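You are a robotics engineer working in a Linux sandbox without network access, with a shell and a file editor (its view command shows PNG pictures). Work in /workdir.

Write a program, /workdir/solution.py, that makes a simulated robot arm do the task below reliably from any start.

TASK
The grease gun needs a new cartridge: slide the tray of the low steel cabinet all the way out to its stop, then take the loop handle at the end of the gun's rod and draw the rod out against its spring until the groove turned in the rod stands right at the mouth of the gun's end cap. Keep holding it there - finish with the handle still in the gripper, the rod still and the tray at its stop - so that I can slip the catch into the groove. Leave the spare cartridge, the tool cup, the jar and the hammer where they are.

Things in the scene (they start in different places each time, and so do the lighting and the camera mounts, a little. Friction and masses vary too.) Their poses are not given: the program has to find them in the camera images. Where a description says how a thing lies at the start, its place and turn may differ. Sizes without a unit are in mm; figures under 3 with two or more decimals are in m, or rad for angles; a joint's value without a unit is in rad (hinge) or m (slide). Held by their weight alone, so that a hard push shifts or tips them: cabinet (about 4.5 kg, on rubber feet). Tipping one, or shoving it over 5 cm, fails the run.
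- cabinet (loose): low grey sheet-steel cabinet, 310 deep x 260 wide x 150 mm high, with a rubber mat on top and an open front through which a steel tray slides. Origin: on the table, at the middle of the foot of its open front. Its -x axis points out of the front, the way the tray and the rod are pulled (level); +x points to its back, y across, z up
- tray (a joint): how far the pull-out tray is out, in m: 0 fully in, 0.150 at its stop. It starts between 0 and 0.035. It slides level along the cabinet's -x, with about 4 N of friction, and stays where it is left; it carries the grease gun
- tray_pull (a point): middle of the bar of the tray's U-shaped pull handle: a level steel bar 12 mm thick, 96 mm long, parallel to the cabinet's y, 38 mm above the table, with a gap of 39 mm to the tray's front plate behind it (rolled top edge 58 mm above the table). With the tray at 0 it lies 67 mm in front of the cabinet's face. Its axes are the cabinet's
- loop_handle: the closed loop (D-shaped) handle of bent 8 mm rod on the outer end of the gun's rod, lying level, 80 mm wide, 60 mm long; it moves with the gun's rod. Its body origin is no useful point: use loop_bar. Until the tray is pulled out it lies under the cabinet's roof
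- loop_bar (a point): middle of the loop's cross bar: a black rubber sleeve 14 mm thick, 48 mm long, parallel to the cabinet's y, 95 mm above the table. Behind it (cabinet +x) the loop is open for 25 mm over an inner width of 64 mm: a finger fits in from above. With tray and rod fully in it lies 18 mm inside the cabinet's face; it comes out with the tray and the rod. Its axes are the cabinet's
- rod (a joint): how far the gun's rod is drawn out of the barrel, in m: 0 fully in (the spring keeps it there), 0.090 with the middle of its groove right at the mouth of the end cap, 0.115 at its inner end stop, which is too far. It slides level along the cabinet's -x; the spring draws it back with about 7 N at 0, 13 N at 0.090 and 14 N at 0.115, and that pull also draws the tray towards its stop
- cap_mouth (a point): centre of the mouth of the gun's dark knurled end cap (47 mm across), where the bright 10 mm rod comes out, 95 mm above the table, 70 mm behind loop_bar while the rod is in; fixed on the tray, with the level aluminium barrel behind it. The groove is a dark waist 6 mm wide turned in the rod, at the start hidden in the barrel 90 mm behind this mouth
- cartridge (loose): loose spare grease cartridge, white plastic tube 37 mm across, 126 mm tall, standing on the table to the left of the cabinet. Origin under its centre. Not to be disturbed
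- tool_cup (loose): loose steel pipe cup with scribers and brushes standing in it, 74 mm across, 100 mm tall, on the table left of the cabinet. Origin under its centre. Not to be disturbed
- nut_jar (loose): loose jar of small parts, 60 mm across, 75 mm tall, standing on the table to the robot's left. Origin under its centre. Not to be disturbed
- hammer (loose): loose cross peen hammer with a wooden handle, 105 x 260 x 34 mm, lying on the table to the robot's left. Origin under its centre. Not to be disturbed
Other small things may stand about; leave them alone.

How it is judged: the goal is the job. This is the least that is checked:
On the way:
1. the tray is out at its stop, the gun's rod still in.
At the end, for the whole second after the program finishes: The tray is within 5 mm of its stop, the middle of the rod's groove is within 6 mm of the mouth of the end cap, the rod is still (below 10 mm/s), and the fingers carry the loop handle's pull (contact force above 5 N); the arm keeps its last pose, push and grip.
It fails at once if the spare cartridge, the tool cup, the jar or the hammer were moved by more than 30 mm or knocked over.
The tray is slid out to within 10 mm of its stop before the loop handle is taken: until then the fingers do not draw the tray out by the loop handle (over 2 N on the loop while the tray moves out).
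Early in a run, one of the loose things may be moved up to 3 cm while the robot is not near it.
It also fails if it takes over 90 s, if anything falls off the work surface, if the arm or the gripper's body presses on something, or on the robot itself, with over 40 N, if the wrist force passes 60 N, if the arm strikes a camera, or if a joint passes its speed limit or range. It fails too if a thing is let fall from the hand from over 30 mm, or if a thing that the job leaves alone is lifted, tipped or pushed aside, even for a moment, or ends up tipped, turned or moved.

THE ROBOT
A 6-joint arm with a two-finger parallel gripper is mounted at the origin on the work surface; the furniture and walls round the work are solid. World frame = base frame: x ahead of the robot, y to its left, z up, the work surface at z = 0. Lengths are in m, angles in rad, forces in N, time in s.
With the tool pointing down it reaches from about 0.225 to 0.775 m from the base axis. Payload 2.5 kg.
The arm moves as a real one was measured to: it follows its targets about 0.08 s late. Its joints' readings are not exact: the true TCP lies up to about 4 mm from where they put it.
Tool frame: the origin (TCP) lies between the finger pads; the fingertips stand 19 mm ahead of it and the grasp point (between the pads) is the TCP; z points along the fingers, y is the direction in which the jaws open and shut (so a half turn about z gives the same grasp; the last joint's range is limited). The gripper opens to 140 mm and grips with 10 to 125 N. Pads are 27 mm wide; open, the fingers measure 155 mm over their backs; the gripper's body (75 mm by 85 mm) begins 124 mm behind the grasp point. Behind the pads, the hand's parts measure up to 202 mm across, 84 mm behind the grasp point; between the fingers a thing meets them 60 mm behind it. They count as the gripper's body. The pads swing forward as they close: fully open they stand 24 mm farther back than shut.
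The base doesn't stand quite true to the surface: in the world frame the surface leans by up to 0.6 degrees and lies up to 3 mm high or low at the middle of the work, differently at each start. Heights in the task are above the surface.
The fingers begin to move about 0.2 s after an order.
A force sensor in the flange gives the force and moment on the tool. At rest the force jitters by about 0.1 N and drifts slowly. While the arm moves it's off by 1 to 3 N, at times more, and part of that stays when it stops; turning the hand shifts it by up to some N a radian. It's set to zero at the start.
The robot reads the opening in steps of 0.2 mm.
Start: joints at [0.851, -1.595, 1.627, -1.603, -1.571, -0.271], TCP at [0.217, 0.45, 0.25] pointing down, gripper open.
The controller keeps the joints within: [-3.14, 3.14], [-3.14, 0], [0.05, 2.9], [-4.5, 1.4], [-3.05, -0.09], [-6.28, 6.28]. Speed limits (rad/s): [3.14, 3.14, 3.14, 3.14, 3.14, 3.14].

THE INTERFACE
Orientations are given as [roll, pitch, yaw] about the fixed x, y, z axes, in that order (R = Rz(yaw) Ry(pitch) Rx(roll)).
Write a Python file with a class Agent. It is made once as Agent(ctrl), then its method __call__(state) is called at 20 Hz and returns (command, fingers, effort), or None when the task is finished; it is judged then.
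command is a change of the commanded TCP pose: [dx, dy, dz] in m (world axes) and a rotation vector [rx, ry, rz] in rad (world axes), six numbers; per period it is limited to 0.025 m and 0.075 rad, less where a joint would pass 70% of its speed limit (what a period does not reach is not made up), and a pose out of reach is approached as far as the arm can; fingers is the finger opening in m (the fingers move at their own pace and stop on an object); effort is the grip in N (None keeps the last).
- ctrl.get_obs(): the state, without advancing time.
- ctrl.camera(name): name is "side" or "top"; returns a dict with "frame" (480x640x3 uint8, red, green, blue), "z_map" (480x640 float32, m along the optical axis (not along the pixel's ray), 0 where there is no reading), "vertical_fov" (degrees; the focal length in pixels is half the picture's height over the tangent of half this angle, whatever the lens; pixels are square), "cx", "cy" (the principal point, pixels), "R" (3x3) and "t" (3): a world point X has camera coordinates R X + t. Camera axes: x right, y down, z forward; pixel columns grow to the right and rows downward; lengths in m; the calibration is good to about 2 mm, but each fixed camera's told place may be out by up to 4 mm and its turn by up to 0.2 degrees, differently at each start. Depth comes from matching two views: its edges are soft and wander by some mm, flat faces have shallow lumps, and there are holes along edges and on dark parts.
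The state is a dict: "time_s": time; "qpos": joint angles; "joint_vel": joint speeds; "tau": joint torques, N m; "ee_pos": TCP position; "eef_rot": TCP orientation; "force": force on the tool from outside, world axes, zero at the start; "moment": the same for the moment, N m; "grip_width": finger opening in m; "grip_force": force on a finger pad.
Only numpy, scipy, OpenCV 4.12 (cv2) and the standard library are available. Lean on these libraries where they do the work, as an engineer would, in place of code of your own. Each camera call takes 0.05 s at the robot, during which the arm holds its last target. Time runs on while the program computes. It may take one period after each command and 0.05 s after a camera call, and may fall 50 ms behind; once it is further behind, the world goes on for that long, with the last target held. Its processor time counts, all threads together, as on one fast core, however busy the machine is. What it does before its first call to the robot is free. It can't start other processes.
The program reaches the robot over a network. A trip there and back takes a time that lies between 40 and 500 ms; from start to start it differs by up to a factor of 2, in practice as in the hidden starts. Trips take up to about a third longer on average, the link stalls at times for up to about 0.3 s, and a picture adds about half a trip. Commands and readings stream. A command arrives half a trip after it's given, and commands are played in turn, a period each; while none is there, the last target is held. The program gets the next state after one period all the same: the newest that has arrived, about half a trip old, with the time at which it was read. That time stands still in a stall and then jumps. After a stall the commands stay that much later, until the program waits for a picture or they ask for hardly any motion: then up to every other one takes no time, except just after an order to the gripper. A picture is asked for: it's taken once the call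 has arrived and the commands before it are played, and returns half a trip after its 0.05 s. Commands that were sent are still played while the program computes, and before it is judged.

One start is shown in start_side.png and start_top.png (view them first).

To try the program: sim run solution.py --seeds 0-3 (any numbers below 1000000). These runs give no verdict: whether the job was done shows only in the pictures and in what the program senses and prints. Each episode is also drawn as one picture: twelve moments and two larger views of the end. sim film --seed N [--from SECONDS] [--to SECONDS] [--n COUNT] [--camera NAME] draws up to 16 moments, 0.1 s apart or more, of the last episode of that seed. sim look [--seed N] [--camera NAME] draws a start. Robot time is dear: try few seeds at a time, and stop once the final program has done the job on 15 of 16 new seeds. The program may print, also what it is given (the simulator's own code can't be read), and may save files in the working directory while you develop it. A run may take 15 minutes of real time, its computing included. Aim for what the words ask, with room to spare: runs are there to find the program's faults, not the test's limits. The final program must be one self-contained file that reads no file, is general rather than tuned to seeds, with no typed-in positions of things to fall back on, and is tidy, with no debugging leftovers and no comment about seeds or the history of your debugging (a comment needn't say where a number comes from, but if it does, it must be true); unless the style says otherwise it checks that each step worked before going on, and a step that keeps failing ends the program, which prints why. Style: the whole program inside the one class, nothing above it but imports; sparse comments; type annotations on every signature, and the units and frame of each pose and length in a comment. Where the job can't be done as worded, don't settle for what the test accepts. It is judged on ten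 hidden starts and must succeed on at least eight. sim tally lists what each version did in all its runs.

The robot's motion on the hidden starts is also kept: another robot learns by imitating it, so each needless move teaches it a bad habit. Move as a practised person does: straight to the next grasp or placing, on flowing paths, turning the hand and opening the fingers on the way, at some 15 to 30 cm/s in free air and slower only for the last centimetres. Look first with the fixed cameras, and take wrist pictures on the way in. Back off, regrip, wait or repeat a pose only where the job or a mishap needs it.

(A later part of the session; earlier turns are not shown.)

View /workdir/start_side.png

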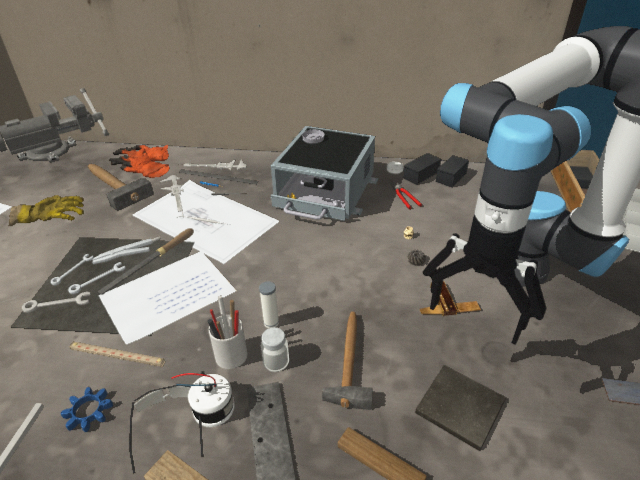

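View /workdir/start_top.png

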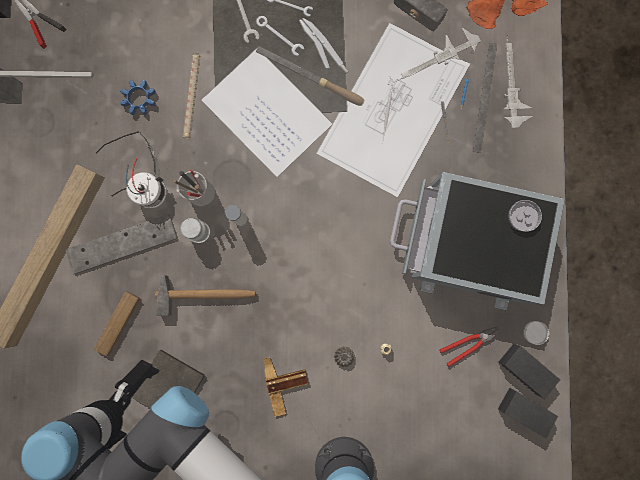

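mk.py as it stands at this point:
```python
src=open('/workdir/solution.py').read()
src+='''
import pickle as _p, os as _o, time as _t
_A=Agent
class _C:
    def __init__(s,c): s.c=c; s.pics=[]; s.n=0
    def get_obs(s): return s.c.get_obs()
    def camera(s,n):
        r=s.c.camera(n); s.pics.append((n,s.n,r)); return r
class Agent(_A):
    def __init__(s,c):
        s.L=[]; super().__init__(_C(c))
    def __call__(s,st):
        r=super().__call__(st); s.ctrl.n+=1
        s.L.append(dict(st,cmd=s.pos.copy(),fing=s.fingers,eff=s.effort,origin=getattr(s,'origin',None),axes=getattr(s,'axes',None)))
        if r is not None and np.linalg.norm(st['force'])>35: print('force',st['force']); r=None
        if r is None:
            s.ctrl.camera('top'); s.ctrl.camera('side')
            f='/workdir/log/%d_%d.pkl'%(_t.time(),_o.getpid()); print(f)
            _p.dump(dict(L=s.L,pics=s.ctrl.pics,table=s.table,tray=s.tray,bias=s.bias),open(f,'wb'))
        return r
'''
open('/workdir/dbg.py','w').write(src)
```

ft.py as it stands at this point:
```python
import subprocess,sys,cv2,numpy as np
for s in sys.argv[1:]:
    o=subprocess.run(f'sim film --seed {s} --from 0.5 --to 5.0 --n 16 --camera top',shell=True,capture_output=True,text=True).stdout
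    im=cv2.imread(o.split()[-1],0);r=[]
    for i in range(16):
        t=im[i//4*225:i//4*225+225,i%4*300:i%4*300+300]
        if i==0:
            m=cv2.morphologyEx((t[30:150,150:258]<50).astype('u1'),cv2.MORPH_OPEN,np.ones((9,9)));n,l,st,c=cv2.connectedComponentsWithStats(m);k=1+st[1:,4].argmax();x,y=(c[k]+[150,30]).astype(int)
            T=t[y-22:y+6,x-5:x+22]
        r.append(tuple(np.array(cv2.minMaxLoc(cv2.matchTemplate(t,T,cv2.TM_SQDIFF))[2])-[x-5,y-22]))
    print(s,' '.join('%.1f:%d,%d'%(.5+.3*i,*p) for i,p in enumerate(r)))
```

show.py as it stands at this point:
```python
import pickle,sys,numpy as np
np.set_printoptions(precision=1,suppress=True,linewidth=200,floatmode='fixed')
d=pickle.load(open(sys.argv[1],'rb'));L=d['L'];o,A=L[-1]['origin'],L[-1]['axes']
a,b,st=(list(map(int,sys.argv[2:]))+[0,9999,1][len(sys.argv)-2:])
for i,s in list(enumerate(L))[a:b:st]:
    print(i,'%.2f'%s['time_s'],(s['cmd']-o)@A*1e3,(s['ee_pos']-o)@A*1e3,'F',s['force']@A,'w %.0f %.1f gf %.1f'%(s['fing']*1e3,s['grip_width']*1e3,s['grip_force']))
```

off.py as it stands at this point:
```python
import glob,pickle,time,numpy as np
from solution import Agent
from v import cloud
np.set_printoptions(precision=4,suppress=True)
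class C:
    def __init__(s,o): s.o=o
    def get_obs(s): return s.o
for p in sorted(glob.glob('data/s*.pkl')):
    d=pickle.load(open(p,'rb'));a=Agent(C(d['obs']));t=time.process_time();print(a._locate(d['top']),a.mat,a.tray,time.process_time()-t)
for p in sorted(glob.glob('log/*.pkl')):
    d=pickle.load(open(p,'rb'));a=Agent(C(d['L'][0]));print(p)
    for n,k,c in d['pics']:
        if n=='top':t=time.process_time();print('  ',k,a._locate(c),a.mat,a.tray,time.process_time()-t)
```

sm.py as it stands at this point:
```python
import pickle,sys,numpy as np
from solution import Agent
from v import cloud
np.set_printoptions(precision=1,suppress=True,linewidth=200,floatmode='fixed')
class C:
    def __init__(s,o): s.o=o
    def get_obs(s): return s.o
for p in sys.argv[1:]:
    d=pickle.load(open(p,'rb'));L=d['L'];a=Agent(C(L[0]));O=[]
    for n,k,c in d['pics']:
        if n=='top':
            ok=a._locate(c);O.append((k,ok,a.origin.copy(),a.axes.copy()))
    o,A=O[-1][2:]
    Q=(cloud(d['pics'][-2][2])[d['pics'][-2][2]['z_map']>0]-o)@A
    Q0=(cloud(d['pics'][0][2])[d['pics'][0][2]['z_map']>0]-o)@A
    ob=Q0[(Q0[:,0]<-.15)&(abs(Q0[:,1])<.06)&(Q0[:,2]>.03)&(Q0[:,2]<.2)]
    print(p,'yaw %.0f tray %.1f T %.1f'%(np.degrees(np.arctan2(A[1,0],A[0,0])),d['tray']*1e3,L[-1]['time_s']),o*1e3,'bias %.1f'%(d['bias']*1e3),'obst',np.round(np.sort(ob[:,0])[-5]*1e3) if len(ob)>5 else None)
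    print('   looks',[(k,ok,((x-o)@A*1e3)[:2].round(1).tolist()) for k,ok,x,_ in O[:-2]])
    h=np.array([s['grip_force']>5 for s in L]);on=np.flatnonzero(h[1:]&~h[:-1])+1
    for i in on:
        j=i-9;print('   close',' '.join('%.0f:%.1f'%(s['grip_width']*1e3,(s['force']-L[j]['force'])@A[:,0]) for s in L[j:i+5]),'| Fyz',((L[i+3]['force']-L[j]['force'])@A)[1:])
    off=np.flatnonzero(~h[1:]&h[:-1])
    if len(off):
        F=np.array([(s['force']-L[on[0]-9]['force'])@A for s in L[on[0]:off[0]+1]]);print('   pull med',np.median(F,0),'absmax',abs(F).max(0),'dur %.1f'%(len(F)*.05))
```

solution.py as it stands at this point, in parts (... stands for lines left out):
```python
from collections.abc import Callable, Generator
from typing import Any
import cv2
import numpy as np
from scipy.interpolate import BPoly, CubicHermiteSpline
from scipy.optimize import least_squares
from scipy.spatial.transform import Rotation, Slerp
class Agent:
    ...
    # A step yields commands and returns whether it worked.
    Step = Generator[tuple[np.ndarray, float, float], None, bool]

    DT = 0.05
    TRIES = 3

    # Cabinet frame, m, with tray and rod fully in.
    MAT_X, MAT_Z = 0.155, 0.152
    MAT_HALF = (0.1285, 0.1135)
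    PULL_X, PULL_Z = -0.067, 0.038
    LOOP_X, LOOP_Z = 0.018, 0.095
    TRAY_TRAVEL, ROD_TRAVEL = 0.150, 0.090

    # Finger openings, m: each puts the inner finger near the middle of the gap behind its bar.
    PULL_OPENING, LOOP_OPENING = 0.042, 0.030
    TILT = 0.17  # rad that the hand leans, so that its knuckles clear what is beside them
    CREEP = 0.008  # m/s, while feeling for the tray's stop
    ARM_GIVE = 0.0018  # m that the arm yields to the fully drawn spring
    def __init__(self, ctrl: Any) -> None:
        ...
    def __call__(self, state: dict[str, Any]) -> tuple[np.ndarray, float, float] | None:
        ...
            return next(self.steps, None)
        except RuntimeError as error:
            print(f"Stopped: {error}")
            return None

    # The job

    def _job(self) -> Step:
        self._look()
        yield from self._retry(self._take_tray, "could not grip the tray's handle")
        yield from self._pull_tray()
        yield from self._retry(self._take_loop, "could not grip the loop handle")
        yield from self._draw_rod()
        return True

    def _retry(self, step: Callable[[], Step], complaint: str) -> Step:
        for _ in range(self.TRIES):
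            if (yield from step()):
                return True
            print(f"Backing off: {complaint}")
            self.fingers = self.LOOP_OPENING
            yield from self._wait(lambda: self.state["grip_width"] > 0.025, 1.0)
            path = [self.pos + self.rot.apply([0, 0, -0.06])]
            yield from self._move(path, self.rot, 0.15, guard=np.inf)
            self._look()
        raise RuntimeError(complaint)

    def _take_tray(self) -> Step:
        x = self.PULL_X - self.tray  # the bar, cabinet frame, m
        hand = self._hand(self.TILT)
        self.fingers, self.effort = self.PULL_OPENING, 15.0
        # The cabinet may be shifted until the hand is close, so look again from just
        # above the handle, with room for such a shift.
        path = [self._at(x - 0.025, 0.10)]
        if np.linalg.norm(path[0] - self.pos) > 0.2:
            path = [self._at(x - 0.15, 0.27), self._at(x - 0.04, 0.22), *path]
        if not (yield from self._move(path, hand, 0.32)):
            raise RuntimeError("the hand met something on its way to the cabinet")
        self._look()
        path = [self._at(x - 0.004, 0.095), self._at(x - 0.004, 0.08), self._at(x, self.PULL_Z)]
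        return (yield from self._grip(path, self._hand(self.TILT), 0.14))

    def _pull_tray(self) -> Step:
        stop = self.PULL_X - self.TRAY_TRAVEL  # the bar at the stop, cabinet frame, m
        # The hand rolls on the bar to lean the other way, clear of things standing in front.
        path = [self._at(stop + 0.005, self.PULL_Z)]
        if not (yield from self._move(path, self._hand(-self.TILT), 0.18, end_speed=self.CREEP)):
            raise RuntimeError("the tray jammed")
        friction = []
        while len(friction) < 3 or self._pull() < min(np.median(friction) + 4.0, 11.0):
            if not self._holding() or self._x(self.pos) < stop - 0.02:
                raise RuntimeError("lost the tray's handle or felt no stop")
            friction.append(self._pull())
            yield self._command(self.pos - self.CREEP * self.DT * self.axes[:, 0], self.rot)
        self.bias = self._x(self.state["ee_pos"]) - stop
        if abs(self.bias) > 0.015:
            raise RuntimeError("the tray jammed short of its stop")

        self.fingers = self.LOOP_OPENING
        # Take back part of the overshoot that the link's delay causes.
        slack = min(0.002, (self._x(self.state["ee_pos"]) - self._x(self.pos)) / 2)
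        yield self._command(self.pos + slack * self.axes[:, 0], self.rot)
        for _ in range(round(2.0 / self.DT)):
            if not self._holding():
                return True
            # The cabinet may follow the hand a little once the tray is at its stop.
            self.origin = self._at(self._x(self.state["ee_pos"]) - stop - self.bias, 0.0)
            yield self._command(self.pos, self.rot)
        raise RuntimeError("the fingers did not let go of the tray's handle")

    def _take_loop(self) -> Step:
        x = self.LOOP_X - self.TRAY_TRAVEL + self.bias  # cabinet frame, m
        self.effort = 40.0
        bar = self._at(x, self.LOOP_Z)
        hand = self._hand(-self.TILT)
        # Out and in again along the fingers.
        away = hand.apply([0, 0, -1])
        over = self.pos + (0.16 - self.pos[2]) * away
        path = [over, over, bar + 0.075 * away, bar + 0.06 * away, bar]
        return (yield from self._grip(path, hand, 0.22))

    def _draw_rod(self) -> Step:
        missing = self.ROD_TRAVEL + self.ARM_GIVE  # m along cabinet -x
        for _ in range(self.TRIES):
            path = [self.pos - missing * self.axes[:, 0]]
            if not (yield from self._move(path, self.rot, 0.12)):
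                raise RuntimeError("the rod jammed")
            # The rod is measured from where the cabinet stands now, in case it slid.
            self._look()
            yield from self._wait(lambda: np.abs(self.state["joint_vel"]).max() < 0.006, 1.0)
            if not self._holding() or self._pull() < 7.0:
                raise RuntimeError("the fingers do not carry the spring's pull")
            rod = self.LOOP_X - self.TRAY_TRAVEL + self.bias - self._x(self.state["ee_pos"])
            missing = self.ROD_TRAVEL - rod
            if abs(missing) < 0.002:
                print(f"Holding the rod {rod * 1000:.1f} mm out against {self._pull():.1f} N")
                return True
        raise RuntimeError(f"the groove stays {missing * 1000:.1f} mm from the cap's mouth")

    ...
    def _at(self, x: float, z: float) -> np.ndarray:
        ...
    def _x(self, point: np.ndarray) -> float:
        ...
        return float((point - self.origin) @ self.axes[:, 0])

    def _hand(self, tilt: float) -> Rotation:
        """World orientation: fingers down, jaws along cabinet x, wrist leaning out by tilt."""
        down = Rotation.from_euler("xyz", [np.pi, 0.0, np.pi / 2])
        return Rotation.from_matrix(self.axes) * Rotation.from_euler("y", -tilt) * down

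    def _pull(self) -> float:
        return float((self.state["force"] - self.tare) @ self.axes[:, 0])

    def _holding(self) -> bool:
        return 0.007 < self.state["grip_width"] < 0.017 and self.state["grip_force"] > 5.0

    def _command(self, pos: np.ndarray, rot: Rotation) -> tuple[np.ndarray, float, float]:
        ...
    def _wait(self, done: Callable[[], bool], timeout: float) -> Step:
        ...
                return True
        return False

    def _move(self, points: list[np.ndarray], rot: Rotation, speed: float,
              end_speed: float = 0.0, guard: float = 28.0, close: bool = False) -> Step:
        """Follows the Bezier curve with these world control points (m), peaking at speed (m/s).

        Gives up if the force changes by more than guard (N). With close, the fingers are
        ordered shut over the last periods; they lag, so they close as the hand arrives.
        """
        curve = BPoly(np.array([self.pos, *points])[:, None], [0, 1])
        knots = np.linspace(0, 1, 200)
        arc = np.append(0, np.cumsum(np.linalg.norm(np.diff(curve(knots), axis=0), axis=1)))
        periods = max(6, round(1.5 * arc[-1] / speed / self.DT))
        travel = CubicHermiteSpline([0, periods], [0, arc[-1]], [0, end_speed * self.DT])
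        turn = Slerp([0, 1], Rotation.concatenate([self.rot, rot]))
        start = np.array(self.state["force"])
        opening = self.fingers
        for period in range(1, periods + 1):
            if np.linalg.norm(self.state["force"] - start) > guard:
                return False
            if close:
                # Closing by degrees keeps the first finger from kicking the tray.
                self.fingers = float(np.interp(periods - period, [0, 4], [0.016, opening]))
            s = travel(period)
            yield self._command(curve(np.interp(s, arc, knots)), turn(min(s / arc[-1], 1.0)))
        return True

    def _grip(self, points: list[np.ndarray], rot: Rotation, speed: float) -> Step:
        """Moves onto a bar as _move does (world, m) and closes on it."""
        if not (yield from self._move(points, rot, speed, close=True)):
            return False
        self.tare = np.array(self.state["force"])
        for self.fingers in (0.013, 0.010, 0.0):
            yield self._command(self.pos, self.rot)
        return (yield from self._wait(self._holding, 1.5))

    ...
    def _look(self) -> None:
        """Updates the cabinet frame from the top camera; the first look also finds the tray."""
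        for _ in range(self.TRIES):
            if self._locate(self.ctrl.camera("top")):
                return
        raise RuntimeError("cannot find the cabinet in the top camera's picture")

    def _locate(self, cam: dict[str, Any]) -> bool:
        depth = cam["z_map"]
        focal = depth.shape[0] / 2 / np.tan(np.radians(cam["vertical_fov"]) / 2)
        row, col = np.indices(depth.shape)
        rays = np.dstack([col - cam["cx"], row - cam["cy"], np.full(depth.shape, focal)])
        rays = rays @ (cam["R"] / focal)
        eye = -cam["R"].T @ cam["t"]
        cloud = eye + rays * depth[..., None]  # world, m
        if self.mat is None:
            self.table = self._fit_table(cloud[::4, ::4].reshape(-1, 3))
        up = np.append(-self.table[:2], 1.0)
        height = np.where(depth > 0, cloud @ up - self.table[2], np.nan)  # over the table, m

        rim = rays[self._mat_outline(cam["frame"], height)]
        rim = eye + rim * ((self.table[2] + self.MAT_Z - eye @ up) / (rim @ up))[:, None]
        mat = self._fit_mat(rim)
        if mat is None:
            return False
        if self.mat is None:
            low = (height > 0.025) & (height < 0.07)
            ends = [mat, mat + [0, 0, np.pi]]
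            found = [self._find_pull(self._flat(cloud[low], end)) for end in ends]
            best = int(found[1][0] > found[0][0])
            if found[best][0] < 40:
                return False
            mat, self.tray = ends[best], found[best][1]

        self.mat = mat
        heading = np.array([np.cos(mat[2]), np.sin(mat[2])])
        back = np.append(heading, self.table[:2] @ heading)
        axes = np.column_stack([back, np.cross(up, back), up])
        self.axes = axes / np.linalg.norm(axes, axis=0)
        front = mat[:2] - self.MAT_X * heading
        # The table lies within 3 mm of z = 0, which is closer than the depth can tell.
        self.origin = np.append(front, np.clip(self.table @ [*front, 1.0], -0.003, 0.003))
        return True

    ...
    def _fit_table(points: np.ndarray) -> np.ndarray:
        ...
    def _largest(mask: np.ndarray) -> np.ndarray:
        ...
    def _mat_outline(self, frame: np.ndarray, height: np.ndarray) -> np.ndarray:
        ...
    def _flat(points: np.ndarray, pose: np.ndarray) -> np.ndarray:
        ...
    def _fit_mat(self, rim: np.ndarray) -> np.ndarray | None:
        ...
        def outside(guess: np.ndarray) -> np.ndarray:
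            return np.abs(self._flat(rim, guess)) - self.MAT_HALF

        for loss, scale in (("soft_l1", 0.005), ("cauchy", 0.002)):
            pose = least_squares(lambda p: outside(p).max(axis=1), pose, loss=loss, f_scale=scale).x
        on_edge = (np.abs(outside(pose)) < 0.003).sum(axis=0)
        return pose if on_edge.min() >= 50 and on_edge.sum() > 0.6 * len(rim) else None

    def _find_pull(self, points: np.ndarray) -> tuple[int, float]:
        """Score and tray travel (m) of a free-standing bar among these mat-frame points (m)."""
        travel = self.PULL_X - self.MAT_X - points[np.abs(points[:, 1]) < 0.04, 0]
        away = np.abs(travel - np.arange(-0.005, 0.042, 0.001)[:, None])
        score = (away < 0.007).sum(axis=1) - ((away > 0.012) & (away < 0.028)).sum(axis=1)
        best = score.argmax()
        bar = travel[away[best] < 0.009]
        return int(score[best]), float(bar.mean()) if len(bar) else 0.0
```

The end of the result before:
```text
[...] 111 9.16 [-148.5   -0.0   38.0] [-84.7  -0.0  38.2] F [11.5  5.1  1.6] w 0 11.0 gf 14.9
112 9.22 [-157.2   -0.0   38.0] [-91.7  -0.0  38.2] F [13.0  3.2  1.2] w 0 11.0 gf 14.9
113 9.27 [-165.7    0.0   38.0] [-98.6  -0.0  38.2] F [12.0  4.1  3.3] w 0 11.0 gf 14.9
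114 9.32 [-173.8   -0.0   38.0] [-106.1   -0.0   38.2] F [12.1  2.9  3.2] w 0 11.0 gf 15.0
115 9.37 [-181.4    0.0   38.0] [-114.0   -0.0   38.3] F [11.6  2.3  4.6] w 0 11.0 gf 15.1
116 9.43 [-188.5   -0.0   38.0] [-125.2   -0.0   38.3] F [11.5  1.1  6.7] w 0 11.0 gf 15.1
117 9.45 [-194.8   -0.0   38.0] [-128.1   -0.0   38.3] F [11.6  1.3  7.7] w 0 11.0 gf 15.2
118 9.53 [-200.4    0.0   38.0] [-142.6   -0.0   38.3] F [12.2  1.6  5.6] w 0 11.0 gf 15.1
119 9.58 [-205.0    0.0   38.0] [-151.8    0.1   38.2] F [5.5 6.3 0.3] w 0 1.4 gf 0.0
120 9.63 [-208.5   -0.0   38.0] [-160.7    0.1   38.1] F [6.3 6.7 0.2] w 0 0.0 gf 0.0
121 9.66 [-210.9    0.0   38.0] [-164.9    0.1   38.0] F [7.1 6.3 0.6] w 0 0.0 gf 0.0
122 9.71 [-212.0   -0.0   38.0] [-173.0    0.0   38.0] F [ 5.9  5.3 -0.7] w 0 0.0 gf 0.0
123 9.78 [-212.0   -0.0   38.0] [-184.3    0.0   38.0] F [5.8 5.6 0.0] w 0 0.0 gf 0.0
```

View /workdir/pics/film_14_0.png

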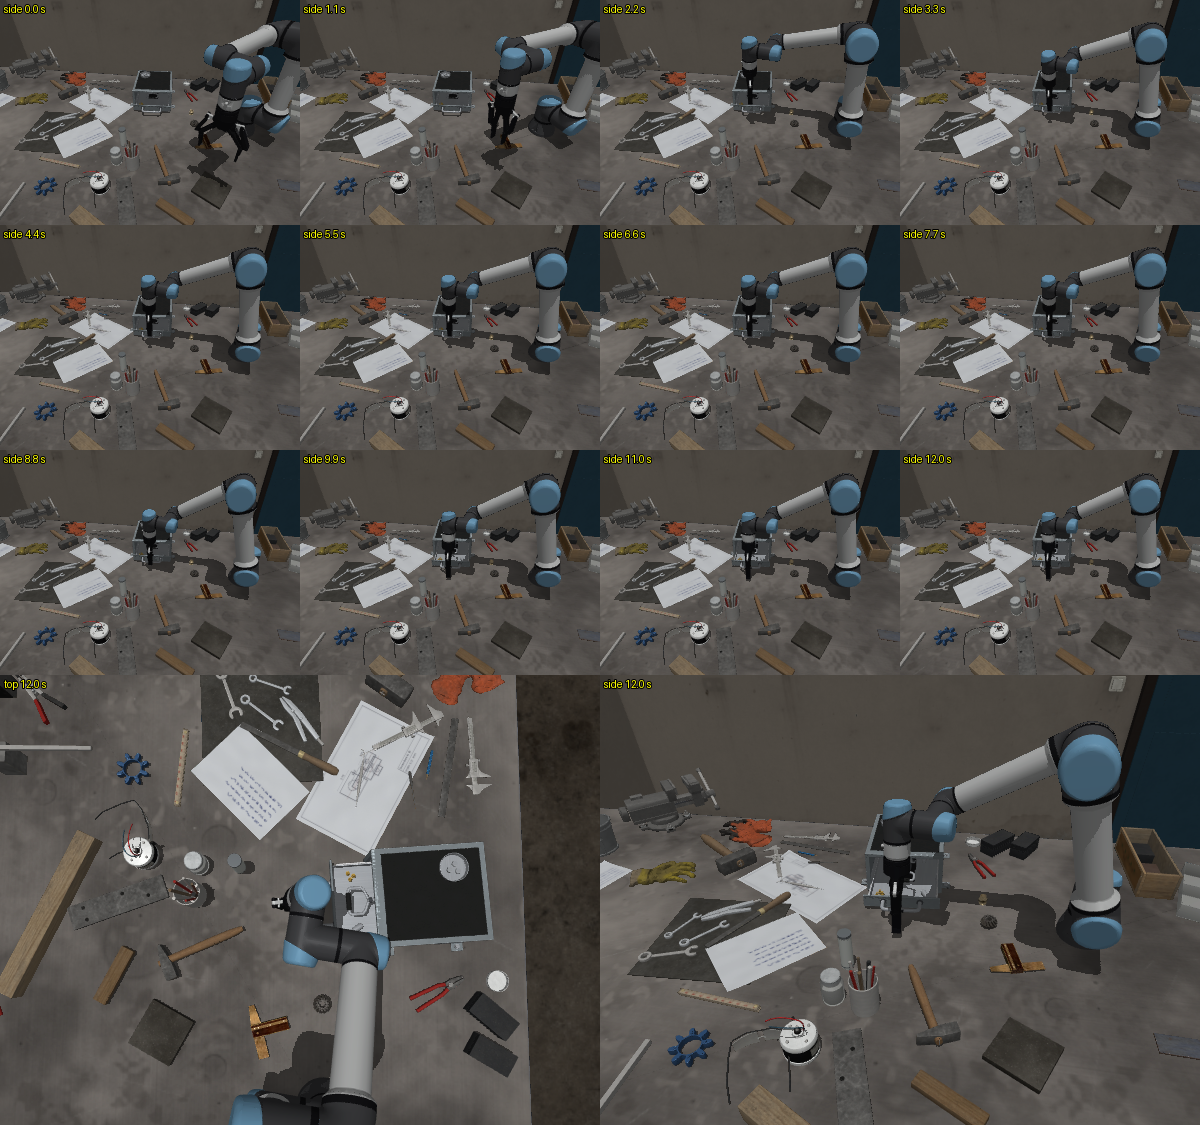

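```bash
cd /workdir; python3 - <<'E'
s=open('solution.py').read()
def rep(a,b):
    global s
    assert s.count(a)==1,a
    s=s.replace(a,b)
a=s.index("    # The job\n");b=s.index("    def _take_loop")
s=s[:a]+'''    # The job

    def _job(self) -> Step:
        self._look()
        yield from self._retry(self._open_tray, "could not slide the tray to its stop")
        yield from self._retry(self._take_loop, "could not grip the loop handle")
        yield from self._draw_rod()
        return True

    def _retry(self, step: Callable[[], Step], complaint: str) -> Step:
        for _ in range(self.TRIES):
            if (yield from step()):
                return True
            print(f"Backing off: {complaint}")
            if self.state["grip_width"] > 0.005:
                self.fingers = self.LOOP_OPENING
                yield from self._wait(lambda: self.state["grip_width"] > 0.025, 1.0)
            path = [self.pos + self.rot.apply([0, 0, -0.07])]
            yield from self._move(path, self.rot, 0.2, lambda: True)
            self._look()
        raise RuntimeError(complaint)

    def _open_tray(self) -> Step:
        return (yield from self._take_tray()) and (yield from self._pull_tray())

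    def _take_tray(self) -> Step:
        self.fingers, self.effort = self.PULL_OPENING, 15.0
        if np.linalg.norm(self.pos - self.origin) > 0.35:
            # The cabinet may be shifted until the hand is close, so look again from just
            # above the handle, leaving the roof room for such a shift.
            x = min(self.PULL_X - self.tray - 0.005, self.PULL_X - 0.025)  # cabinet frame, m
            path = [self._at(x - 0.125, 0.27), self._at(x - 0.015, 0.22), self._at(x, 0.095)]
            if not (yield from self._move(path, self._hand(self.TILT), 0.27, self._guard())):
                raise RuntimeError("the hand met something on its way to the cabinet")
            self._look()
        x = self.PULL_X - self.tray  # the bar, cabinet frame, m
        hand = self._hand(self._tilt(self.tray))
        bar, away = self._at(x, self.PULL_Z), hand.apply([0, 0, -1])
        path = [bar + 0.058 * away, bar + 0.05 * away, bar]
        return (yield from self._grip(path, hand, 0.14))

    def _pull_tray(self) -> Step:
        stop = self.PULL_X - self.TRAY_TRAVEL  # the bar at the stop, cabinet frame, m
        out, seen = -self.axes[:, 0], self.origin
        free = self._guard()
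        path = [self._at(stop + 0.006, self.PULL_Z)]
        hand = self._hand(self._tilt(self.TRAY_TRAVEL))
        if not (yield from self._move(path, hand, 0.18, lambda: self._holding() and free(),
                                      end_speed=self.CREEP)):
            return False

        sliding = [self._pull()]
        while self._pull() < (firm := min(np.median(sliding) + 4.0, 11.0)):
            if not self._holding() or self._x(self.pos) < stop - 0.02:
                return False
            sliding.append(self._pull())
            yield self._command(self.pos + self.CREEP * self.DT * out, self.rot)
        self.bias = self._x(self.state["ee_pos"]) - stop

        # Let go, taking back part of the overshoot that the link's delay causes.
        self.fingers = self.LOOP_OPENING
        ease = self.pos - min(0.002, (self.pos - self.state["ee_pos"]) @ out / 2) * out
        pulls = []
        for _ in range(4):
            yield self._command(ease, self.rot)
            pulls.append(self._pull())
        self._look()
        if not (yield from self._wait(lambda: not self._holding(), 1.0)):
            raise RuntimeError("the fingers do not let go of the tray's handle")
        return (np.median(pulls) >= firm and abs(self.bias) < 0.015
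                and np.linalg.norm(self.origin - seen) < 0.012
                and self.tray > self.TRAY_TRAVEL - 0.005)

'''+s[b:]
rep("""            if not (yield from self._move(path, self.rot, 0.12)):
""","""            if not (yield from self._move(path, self.rot, 0.12, self._guard())):
""")
rep("""        hand = self._hand(-self.TILT)
        # Out""","""        hand = self._hand(self._tilt(self.TRAY_TRAVEL))
        # Out""")
rep("self._hand(self.TILT), 0.27","self._hand(self._tilt(self.tray)), 0.27")
rep("""    def _pull(self)""",'''    def _tilt(self, tray: float) -> float:
        """The hand leans away from the roof at first, and at the stop from things in front."""
        return float(np.interp(tray, [0.035, self.TRAY_TRAVEL], [self.TILT, -self.TILT]))

    def _guard(self) -> Callable[[], bool]:
        """A test that the wrist force is still close to what it is now."""
        start = np.array(self.state["force"])
        return lambda: np.linalg.norm(self.state["force"] - start) < 30.0

    def _pull(self)''')
rep("""              end_speed: float = 0.0, guard: float = 28.0, close: bool = False) -> Step:""","""              safe: Callable[[], bool], end_speed: float = 0.0, close: bool = False) -> Step:""")
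rep("""        Gives up if the force changes by more than guard (N). With close, the fingers are
        ordered shut over the last periods; they lag, so they close as the hand arrives.
""","""        Gives up once safe() is false. With close, the fingers are ordered in over the last
        periods; they lag, so they close as the hand arrives.
""")
rep("""        start = np.array(self.state["force"])
        opening""","""        opening""")
rep("""            if np.linalg.norm(self.state["force"] - start) > guard:
""","""            if not safe():
""")
rep("speed, close=True)","speed, self._guard(), close=True)")
rep('''Updates the cabinet frame from the top camera; the first look also finds the tray.''','''Updates the cabinet frame and the tray's travel from the top camera.''')
a=s.index("        if self.mat is None:\n            low");b=s.index("        self.mat = mat\n")
s=s[:a]+'''        # The tray's front plate also tells which end of the cabinet is the front.
        low = cloud[(height > 0.03) & (height < 0.07)]
        ends = [mat] if self.mat is not None else [mat, mat + [0, 0, np.pi]]
        score, tray, mat = max(((*self._find_plate(self._flat(low, end)), end) for end in ends),
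                               key=lambda found: found[0])
        if score < 15:
            return False
        self.score = score

'''+s[b:].replace("self.mat = mat\n","self.mat, self.tray = mat, tray\n")
a=s.index("    def _find_pull")
s=s[:a]+'''    def _find_plate(self, points: np.ndarray) -> tuple[int, float]:
        """Score and tray travel (m) of the plate's two ends among these mat-frame points (m)."""
        points = points[np.abs(np.abs(points[:, 1]) - 0.1) < 0.028]
        travel = self.PLATE_X - self.MAT_X - points[:, 0]
        ahead = travel - np.arange(-0.005, self.TRAY_TRAVEL + 0.01, 0.001)[:, None]
        score = (np.abs(ahead) < 0.005).sum(axis=1) - 2 * (np.abs(ahead - 0.02) < 0.01).sum(axis=1)
        best = score.argmax()
        plate = travel[np.abs(ahead[best]) < 0.007]
        return int(score[best]), float(plate.mean()) if len(plate) else 0.0
'''
rep("    LOOP_X, LOOP_Z","    PLATE_X = -0.020\n    LOOP_X, LOOP_Z")
open('solution.py','w').write(s)
E
mv log/* old; sed -i "s/glob.glob('log/glob.glob('old/; s/a.tray,time.process_time()-t/round(a.tray*1e3,1),a.score/" off.py; python3 off.py
```

```text
True [ 0.5842 -0.2634  4.7865] 1.5 131
True [ 0.6445 -0.2471  4.7928] 31.5 118
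True [ 0.6212 -0.2658  4.5336] 16.2 116
True [ 0.6834 -0.2866  5.3034] 8.0 145
True [ 0.7178 -0.1262  5.3233] 25.4 112
True [ 0.7023 -0.1823  4.8048] 31.1 112
old/1799214385_1159.pkl
   0 True [ 0.5842 -0.2634  4.7865] 1.5 131
   52 True [ 0.5842 -0.2632  4.7855] 1.7 64
   99 True [ 0.5868 -0.2803  4.7867] 3.1 65
old/1799214471_1261.pkl
   0 True [ 0.5842 -0.2634  4.7865] 1.5 131
   64 True [ 0.5869 -0.2803  4.7867] 1.7 74
   244 True [ 0.5866 -0.2775  4.7873] 146.0 55
   321 True [ 0.5867 -0.2776  4.7872] 145.4 46
old/1799214682_1340.pkl
   0 True [ 0.6445 -0.2471  4.7928] 31.5 118
   62 True [ 0.6654 -0.2554  4.7918] 32.6 64
   62 True [ 0.6654 -0.2554  4.7915] 32.5 57
   228 True [ 0.6652 -0.253   4.7914] 146.4 49
   230 True [ 0.6652 -0.2529  4.7918] 147.5 53
old/1799214683_1335.pkl
   0 True [ 0.6834 -0.2866  5.3034] 8.0 145
   64 True [ 0.7064 -0.2967  5.3036] 7.5 141
   64 True [ 0.7064 -0.2967  5.3036] 7.6 141
   221 True [ 0.7051 -0.2947  5.3043] 147.9 120
   223 True [ 0.7052 -0.2947  5.3045] 147.9 128
old/1799214683_1337.pkl
   0 True [ 0.6212 -0.2658  4.5336] 16.2 116
   68 True [ 0.6356 -0.255   4.5322] 16.7 67
   68 True [ 0.6356 -0.255   4.5323] 15.1 72
   219 True [ 0.6359 -0.2543  4.5315] 148.5 75
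   221 True [ 0.6359 -0.2543  4.5318] 148.3 89
old/1799214685_1339.pkl
   0 True [ 0.7023 -0.1823  4.8048] 31.1 112
   62 True [ 0.7206 -0.1908  4.8034] 29.6 53
   62 True [ 0.7206 -0.1908  4.8033] 29.1 56
   218 True [ 0.7205 -0.1882  4.8033] 146.9 57
   220 True [ 0.7205 -0.1882  4.8033] 148.0 71
old/1799214842_1546.pkl
   0 True [ 0.5842 -0.2634  4.7865] 1.5 131
   41 True [ 0.5841 -0.2632  4.7863] 0.5 62
   45 True [ 0.5841 -0.2632  4.7863] 1.4 66
   49 True [ 0.5841 -0.2632  4.7864] 0.8 64
   53 True [ 0.5841 -0.2632  4.7861] 2.4 65
   57 True [ 0.5841 -0.2632  4.7866] 0.9 64
   61 True [ 0.5841 -0.2632  4.7866] 0.8 62
   65 True [ 0.5841 -0.2632  4.7863] 0.4 60
   69 True [ 0.5841 -0.2632  4.7863] 0.6 65
   124 True [ 0.587  -0.2803  4.7865] 79.9 62
```

```bash
cd /workdir; python3 - <<'E'
s=open('solution.py').read()
def rep(a,b):
    global s
    assert s.count(a)==1,a
    s=s.replace(a,b)
rep("MAT_X, MAT_Z = 0.155","MAT_X, MAT_Z = 0.153")
rep("""        sliding = [self._pull()]
        while self._pull() < (firm := min(np.median(sliding) + 4.0, 11.0)):
""","""        while self._pull() < self.STOP_FORCE:
""")
rep("""            sliding.append(self._pull())
""","")
rep("""        self._look()
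        if not (yield from self._wait(lambda: not self._holding(), 1.0)):
""","""        self.tray = self.TRAY_TRAVEL
        self._look()
        if not (yield from self._wait(lambda: not self._holding(), 1.0)):
""")
rep("np.median(pulls) >= firm and","np.median(pulls) > self.STOP_FORCE - 1.0 and")
rep("self.TRAY_TRAVEL - 0.005)","self.TRAY_TRAVEL - 0.010)")
rep("    ARM_GIVE","    STOP_FORCE = 10.5  # N: more than the tray's friction, less than slides the cabinet\n    ARM_GIVE")
rep("""        if score < 15:
            return False
        self.score = score

        self.mat, self.tray = mat, tray
""","""        if score >= 20:
            self.tray = tray
        elif self.mat is None:
            return False

        self.mat = mat
""")
rep("        self.effort = 40.0\n","        self.fingers, self.effort = self.LOOP_OPENING, 40.0\n")
open('solution.py','w').write(s)
s=open('sm.py').read()
s=s.replace("O.append((k,ok,a.origin.copy(),a.axes.copy()))","O.append((k,ok,a.origin.copy(),a.axes.copy()));TR.append(round(a.tray*1e3,1))").replace("O=[]","O=[];TR=[]").replace("for k,ok,x,_ in O[:-2]])","for k,ok,x,_ in O[:-2]],TR,'t2 %.2f'%L[O[1][0]+1]['time_s'])")
open('sm.py','w').write(s)
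E
python3 mk.py; sed 's/, 0.27, self._guard/, 0.48, self._guard/' dbg.py > dbg2.py; sim run dbg2.py --seeds 0;  sim run dbg.py --seeds 4-9; python3 sm.py log/*; python3 ft.py 5 6 7 8 9
```

```text
seed 0: ran (10.0 s)
  peaks (forces smoothed over 0.04 s; joint_speed as a share of its limit): {'wrist_N': 43.79, 'joint_speed': 0.28}
  printed:
    Backing off: could not slide the tray to its stop
    Backing off: could not slide the tray to its stop
    force [-11.26855629  -0.2957773   51.44629822]
    /workdir/log/1799214999_1640.pkl
seed 0 drawn, picture: /workdir/pics/film_15_0.png
1 run
seed 4: ran (16.32 s)
  peaks (forces smoothed over 0.04 s; joint_speed as a share of its limit): {'wrist_N': 15.66, 'joint_speed': 0.18}
  printed:
    Holding the rod 89.6 mm out against 11.1 N
    /workdir/log/1799215027_1660.pkl
seed 5: stopped at 8.46 s: the force at the wrist passed 60 N (8.46 s)
  peaks (forces smoothed over 0.04 s; joint_speed as a share of its limit): {'wrist_N': 65.75, 'joint_speed': 0.21}
  printed:
    Backing off: could not slide the tray to its stop
    Backing off: could not slide the tray to its stop
    force [-8.08004237  5.23793611 45.5931226 ]
seed 6: ran (16.68 s)
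  peaks (forces smoothed over 0.04 s; joint_speed as a share of its limit): {'wrist_N': 16.08, 'joint_speed': 0.16}
  printed:
    Holding the rod 89.7 mm out against 13.5 N
    /workdir/log/1799215030_1665.pkl
seed 7: ran (16.75 s)
  peaks (forces smoothed over 0.04 s; joint_speed as a share of its limit): {'wrist_N': 16.0, 'joint_speed': 0.17}
  printed:
    Holding the rod 90.0 mm out against 12.3 N
    /workdir/log/1799215029_1664.pkl
seed 8: ran (16.9 s)
  peaks (forces smoothed over 0.04 s; joint_speed as a share of its limit): {'wrist_N': 16.2, 'joint_speed': 0.18}
  printed:
    Holding the rod 90.1 mm out against 16.9 N
    /workdir/log/1799215042_1694.pkl
seed 9: ran (15.22 s)
  peaks (forces smoothed over 0.04 s; joint_speed as a share of its limit): {'wrist_N': 21.03, 'joint_speed': 0.15}
  printed:
    Holding the rod 89.7 mm out against 12.8 N
    /workdir/log/1799215049_1702.pkl
seed 4 drawn, picture: /workdir/pics/film_21_4.png
seed 5 drawn, picture: /workdir/pics/film_21_5.png
seed 6 drawn, picture: /workdir/pics/film_21_6.png
seed 7 drawn, picture: /workdir/pics/film_21_7.png
seed 8 drawn, picture: /workdir/pics/film_21_8.png
seed 9 drawn, picture: /workdir/pics/film_21_9.png
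6 run
log/1799214999_1640.pkl yaw -86 tray 2.3 T 7.8 [ 575.5 -127.8    3.0] bias 0.0 obst -387.0
   looks [(0, True, [-17.2, -1.3]), (42, True, [-17.4, -1.5])] [3.5, 2.3, 2.3, 52.0] t2 2.87
   close 42:0.0 42:0.3 42:0.2 36:0.4 30:0.4 23:0.2 15:0.3 13:-3.2 12:-9.3 11:-3.2 11:-3.3 11:-3.3 11:-3.3 11:-3.2 | Fyz [0.7 0.5]
5 0.5:0,0 0.8:0,0 1.1:0,0 1.4:0,0 1.7:0,0 2.0:0,0 2.3:0,0 2.6:0,0 2.9:0,0 3.2:0,0 3.5:0,0 3.8:0,0 4.1:0,0 4.4:0,0 4.7:0,0 5.0:0,0
6 0.5:0,0 0.8:0,0 1.1:0,0 1.4:0,0 1.7:0,0 2.0:0,0 2.3:0,0 2.6:0,0 2.9:0,0 3.2:0,0 3.5:0,0 3.8:0,-4 4.1:0,-4 4.4:0,-4 4.7:0,-4 5.0:0,-4
7 0.5:0,0 0.8:0,0 1.1:0,0 1.4:0,0 1.7:0,0 2.0:0,0 2.3:0,0 2.6:0,0 2.9:0,0 3.2:0,0 3.5:0,0 3.8:1,2 4.1:1,2 4.4:1,2 4.7:1,2 5.0:1,2
8 0.5:0,0 0.8:0,0 1.1:0,0 1.4:0,0 1.7:0,0 2.0:-1,-3 2.3:-1,-3 2.6:-1,-3 2.9:-1,-3 3.2:-1,-3 3.5:-1,-3 3.8:-1,-3 4.1:-1,-3 4.4:-1,-3 4.7:-1,-3 5.0:-1,-3
9 0.5:0,0 0.8:0,0 1.1:0,0 1.4:0,0 1.7:0,0 2.0:-2,-4 2.3:-2,-4 2.6:-2,-4 2.9:-2,-4 3.2:-2,-4 3.5:-2,-4 3.8:-2,-4 4.1:-2,-4 4.4:-2,-4 4.7:-2,-4 5.0:-2,-4
Traceback (most recent call last):
  File "/workdir/sm.py", line 21, in <module>
    j=i-9;print('   close',' '.join('%.0f:%.1f'%(s['grip_width']*1e3,(s['force']-L[j]['force'])@A[:,0]) for s in L[j:i+5]),'| Fyz',((L[i+3]['force']-L[j]['force'])@A)[1:])
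                                                                                                                                     ~^^^^^
IndexError: list index out of range
```

```bash
cd /workdir; python3 show.py log/*1640.pkl 76; mv log/*1640.pkl old; python3 sm.py log/*; sim film --seed 5 --from 5.4 --to 8.4 --n 16 --camera top
```

View /workdir/pics/film_21_5.png

```text
76 4.53 [-130.5   -1.4   37.9] [-87.8  -1.5  37.8] F [12.4  7.9 -5.5] w 0 11.0 gf 14.7
77 4.58 [-138.8   -1.4   37.9] [-89.9  -1.5  37.8] F [12.2  7.9 -4.9] w 0 11.0 gf 14.8
78 4.62 [-147.4   -1.4   37.9] [-92.0  -1.5  37.8] F [12.3  6.9 -4.8] w 0 11.0 gf 14.8
79 4.68 [-156.1   -1.4   37.9] [-97.8  -1.5  37.8] F [13.1  6.5 -3.2] w 0 11.0 gf 14.9
80 4.73 [-164.9   -1.4   37.9] [-103.2   -1.5   37.8] F [12.5  7.1 -2.9] w 0 11.0 gf 14.8
81 4.78 [-173.5   -1.4   37.9] [-109.5   -1.5   37.8] F [12.9  5.4 -3.0] w 0 11.0 gf 14.9
82 4.83 [-182.0   -1.4   37.9] [-115.2   -1.5   37.8] F [11.9  5.9 -2.4] w 0 11.0 gf 15.0
83 4.88 [-190.0   -1.4   37.9] [-122.6   -1.5   37.9] F [12.7  5.0 -1.5] w 0 11.0 gf 15.0
84 4.92 [-197.7   -1.4   37.9] [-130.6   -1.5   37.9] F [11.6  4.8  0.7] w 0 11.0 gf 15.1
85 4.97 [-204.7   -1.4   37.9] [-138.9   -1.5   37.9] F [12.9  3.8  0.3] w 0 11.0 gf 15.1
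86 5.03 [-211.1   -1.4   37.9] [-147.4   -1.5   38.0] F [12.1  3.6  1.7] w 0 11.0 gf 15.1
87 5.06 [-216.6   -1.4   37.9] [-153.2   -1.5   38.0] F [12.9  3.2  1.7] w 0 11.0 gf 15.1
88 5.10 [-221.2   -1.4   37.9] [-160.5   -1.5   38.0] F [11.5  1.2  2.2] w 0 11.0 gf 15.2
89 5.17 [-220.9   -1.4   39.8] [-173.8   -1.4   38.0] F [ 6.9  4.5 -0.8] w 0 2.5 gf 0.0
90 5.23 [-220.1   -1.4   45.1] [-183.9   -1.4   37.9] F [ 6.5  6.2 -0.2] w 0 0.0 gf 0.0
91 5.28 [-218.9   -1.4   52.8] [-191.9   -1.4   37.9] F [ 6.3  6.3 -0.5] w 0 0.0 gf 0.0
92 5.33 [-217.4   -1.4   62.3] [-198.2   -1.4   37.9] F [ 5.4  5.4 -1.4] w 0 0.0 gf 0.0
93 5.38 [-215.9   -1.4   72.5] [-205.1   -1.4   37.9] F [5.1 5.6 0.4] w 0 0.0 gf 0.0
94 5.42 [-214.3   -1.4   82.7] [-211.3   -1.4   37.9] F [ 5.8  5.3 -0.2] w 0 0.0 gf 0.0
95 5.48 [-212.8   -1.4   92.1] [-217.5   -1.4   37.9] F [ 5.2  5.6 -0.6] w 0 0.0 gf 0.0
96 5.53 [-211.6   -1.4   99.9] [-220.0   -1.6   38.7] F [ 5.4  6.0 -1.4] w 0 0.0 gf 0.0
97 5.58 [-210.8   -1.4  105.1] [-220.3   -1.8   41.7] F [ 5.3  5.2 -1.4] w 0 0.0 gf 0.0
98 5.61 [-210.5   -1.4  107.1] [-220.1   -1.8   44.2] F [ 4.8  5.6 -1.2] w 0 0.0 gf 0.0
99 5.64 [-210.2   -1.4  107.1] [-219.5   -1.8   48.6] F [ 5.3  4.9 -1.5] w 42 0.0 gf 0.0
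100 6.14 [-209.1   -1.4  107.0] [-210.5   -1.4  107.2] F [ 5.1  5.7 -0.3] w 42 0.0 gf 0.0
101 6.17 [-207.4   -1.4  106.8] [-210.5   -1.4  107.2] F [ 5.1  5.7 -0.2] w 42 0.0 gf 0.0
102 6.22 [-205.1   -1.4  106.6] [-210.5   -1.4  107.1] F [ 5.3  5.7 -0.6] w 42 0.0 gf 0.0
103 6.30 [-202.2   -1.3  106.3] [-210.5   -1.4  107.1] F [ 5.2  5.8 -0.4] w 42 0.0 gf 0.0
104 6.37 [-198.8   -1.3  106.0] [-210.5   -1.4  107.1] F [ 5.2  5.8 -0.4] w 42 0.0 gf 0.0
105 6.41 [-194.9   -1.2  105.6] [-210.4   -1.4  107.1] F [ 5.1  5.9 -0.4] w 42 0.0 gf 0.0
106 6.46 [-190.5   -1.2  105.2] [-210.2   -1.4  107.1] F [ 5.1  5.7 -0.4] w 42 0.0 gf 0.0
107 6.51 [-185.7   -1.2  104.7] [-209.5   -1.4  107.0] F [ 5.2  5.0 -0.1] w 42 0.0 gf 0.0
108 6.56 [-180.5   -1.1  104.2] [-208.2   -1.4  106.9] F [ 5.7  4.9 -0.4] w 42 4.1 gf 0.0
109 6.61 [-175.0   -1.0  103.6] [-206.3   -1.4  106.7] F [ 5.1  5.6 -0.1] w 42 16.1 gf 0.0
110 6.66 [-169.2   -1.0  103.0] [-203.7   -1.3  106.5] F [4.7 6.6 0.3] w 42 28.5 gf 0.0
111 6.71 [-163.1   -0.9  102.3] [-200.6   -1.3  106.2] F [4.8 6.5 0.5] w 42 40.2 gf 0.0
112 6.76 [-156.8   -0.8  101.5] [-197.0   -1.3  105.8] F [5.2 5.1 0.4] w 42 41.9 gf 0.0
113 6.82 [-150.3   -0.8  100.6] [-192.1   -1.2  105.4] F [ 5.5  5.7 -0.3] w 42 42.1 gf 0.0
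114 6.87 [-143.6   -0.7   99.7] [-187.5   -1.2  104.9] F [4.7 5.6 0.9] w 42 42.1 gf 0.0
115 6.92 [-136.9   -0.6   98.6] [-182.5   -1.1  104.4] F [5.1 4.8 0.9] w 42 42.1 gf 0.0
116 6.96 [-130.1   -0.6   97.5] [-178.0   -1.1  103.9] F [5.7 5.0 0.3] w 42 42.1 gf 0.0
117 7.00 [-123.3   -0.5   96.1] [-173.4   -1.0  103.4] F [ 5.1  5.5 -0.0] w 42 42.1 gf 0.0
118 7.05 [-116.5   -0.4   94.6] [-167.5   -0.9  102.8] F [6.0 5.6 0.7] w 42 42.1 gf 0.0
119 7.10 [-109.9   -0.3   92.9] [-161.3   -0.9  102.0] F [4.7 5.8 0.8] w 42 42.1 gf 0.0
120 7.16 [-103.4   -0.3   90.8] [-153.9   -0.8  101.1] F [4.5 6.3 1.6] w 42 42.1 gf 0.0
121 7.22 [-97.1  -0.2  88.2] [-146.2   -0.7  100.0] F [ 4.6  5.5 -0.2] w 42 42.1 gf 0.0
122 7.27 [-91.4  -0.2  85.2] [-140.1   -0.6   99.1] F [ 5.0  5.3 -0.3] w 42 42.1 gf 0.0
123 7.30 [-86.2  -0.1  81.4] [-136.5   -0.6   98.5] F [ 5.8  5.7 -0.4] w 42 42.1 gf 0.0
124 7.35 [-81.9  -0.1  77.1] [-130.3   -0.5   97.5] F [5.5 6.5 0.8] w 42 42.1 gf 0.0
125 7.38 [-78.6  -0.0  72.3] [-125.9   -0.4   96.7] F [5.5 6.0 0.3] w 42 42.1 gf 0.0
126 7.43 [-76.2  -0.0  67.3] [-119.2   -0.4   95.2] F [ 5.3  5.8 -0.1] w 42 42.1 gf 0.0
127 7.51 [-74.4  -0.0  62.4] [-109.2   -0.3   92.6] F [ 4.7  5.6 -0.2] w 42 42.1 gf 0.0
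128 7.55 [-73.1  -0.0  57.7] [-103.9   -0.2   90.7] F [ 5.1  6.3 -0.2] w 42 42.1 gf 0.0
129 7.60 [-72.1  -0.0  53.4] [-98.6   0.1  88.5] F [-1.5  5.5  5.6] w 42 41.9 gf 2.6
130 7.65 [-71.3  -0.0  49.6] [-92.4   0.2  85.5] F [2.2 5.1 3.8] w 42 41.9 gf 2.0
131 7.71 [-70.7  -0.0  46.2] [-86.4   0.2  81.1] F [0.6 5.2 4.7] w 42 41.9 gf 2.7
132 7.76 [-70.7  -0.0  46.2] [-81.4   0.9  78.3] F [ -0.8 -11.2  51.4] w 30 42.1 gf 18.2
log/1799215027_1660.pkl yaw -85 tray 150.0 T 13.7 [706.7 -35.7  -2.7] bias 0.3 obst -279.0
   looks [(0, True, [-7.4, -17.9]), (76, True, [2.7, -0.2]), (155, True, [0.1, -0.1])] [33.1, 33.5, 33.5, 33.5, 33.5] t2 5.08
   close 42:0.0 42:-0.0 42:0.1 38:-0.2 33:0.1 27:0.1 23:-0.0 17:5.7 13:1.3 11:2.7 11:2.9 11:2.6 11:3.0 11:2.7 | Fyz [-2.1  4.0]
   close 30:0.0 30:-1.4 30:-0.9 30:-0.8 27:-1.0 24:-1.3 20:-1.0 20:-0.9 16:-0.7 13:0.3 12:0.3 12:0.5 12:0.3 12:0.3 | Fyz [0.2 1.6]
   pull med [ 4.4 -2.9  4.1] absmax [16.6  5.5  8.0] dur 2.6
log/1799215029_1664.pkl yaw -67 tray 151.6 T 14.1 [613.6 -15.5   1.5] bias -1.4 obst -370.0
   looks [(0, True, [1.8, 15.6]), (68, True, [3.3, -0.2]), (158, True, [-0.0, -0.0])] [6.4, 6.5, 152.6, 151.6, 152.0] t2 4.58
   close 42:0.0 42:0.1 42:-0.3 42:-0.5 37:-0.3 30:-0.6 25:-0.7 19:-0.7 14:-0.5 11:-1.9 11:-2.2 11:-2.2 11:-2.5 11:-2.3 | Fyz [-0.4  1.1]
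   close 30:0.0 27:-0.2 24:-0.2 23:-0.7 23:-0.0 23:-0.0 22:-0.1 19:-0.1 14:-0.4 12:1.1 12:1.0 12:1.1 12:1.2 12:0.8 | Fyz [0.2 1.9]
   pull med [5.1 0.7 2.2] absmax [17.0  2.6  4.7] dur 3.1
log/1799215030_1665.pkl yaw -73 tray 150.0 T 13.9 [667.5 -42.5   3.0] bias -2.1 obst -276.0
   looks [(0, True, [-5.9, -21.7]), (71, True, [3.5, 0.0]), (158, True, [-0.0, 0.0])] [28.7, 28.6, 28.6, 28.6, 28.6] t2 4.78
   close 42:0.0 42:0.9 42:1.1 42:1.0 36:0.9 35:0.9 28:0.6 22:0.8 13:-0.3 11:-2.6 11:-2.5 11:-2.3 11:-2.1 11:-2.1 | Fyz [ 0.6 -1.3]
   close 30:0.0 30:-0.1 30:0.9 30:-0.4 30:-0.5 30:-0.7 27:0.1 24:0.1 16:-0.2 13:2.1 12:2.6 12:2.9 12:2.6 12:2.7 | Fyz [-0.6  0.5]
   pull med [ 4.4 -0.2  2.1] absmax [16.3  3.1  6.2] dur 3.0
log/1799215042_1694.pkl yaw -59 tray 149.9 T 14.2 [ 615.4 -116.5    2.1] bias -0.9 obst -594.0
   looks [(0, True, [-2.5, -14.5]), (74, True, [2.9, 0.1]), (161, True, [-0.0, 0.1])] [4.0, 4.5, 150.7, 149.9, 150.5] t2 4.94
   close 42:0.0 42:0.0 42:-0.1 42:-0.1 42:0.5 33:-0.3 29:0.3 23:0.0 16:-0.5 11:-12.2 11:-2.6 11:-2.5 11:-2.6 11:-2.7 | Fyz [-1.5 -0.7]
   close 30:0.0 30:0.0 30:0.6 30:0.3 28:0.4 25:0.3 21:0.2 19:0.3 15:0.1 13:1.6 12:1.0 12:1.3 12:1.0 12:1.1 | Fyz [-1.1  1.4]
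   pull med [ 4.7 -1.7  1.7] absmax [17.4  3.7  7.3] dur 3.0
log/1799215049_1702.pkl yaw -89 tray 150.0 T 13.0 [ 691.6 -239.7   -0.4] bias 1.5 obst -463.0
   looks [(0, True, [7.5, -19.0]), (92, True, [0.1, -0.0]), (164, True, [-0.2, -0.1])] [25.1, 25.1, 25.1, 25.1, 25.1] t2 5.33
   close 42:0.0 42:-0.3 42:-0.2 42:0.5 36:0.8 28:0.5 22:0.9 17:0.6 13:0.3 11:-0.7 11:-1.0 11:-0.7 11:-0.8 11:-0.9 | Fyz [-0.7  0.4]
   close 30:0.0 30:-0.6 30:-1.0 30:-1.2 30:-0.8 27:-0.6 23:-0.6 20:-0.3 17:-0.5 14:3.2 12:1.5 12:1.3 12:1.3 12:1.4 | Fyz [-0.9  0.5]
   pull med [ 5.2 -3.3  2.2] absmax [19.2  5.4  5.9] dur 2.4
picture: /workdir/pics/part_13_5.png
```

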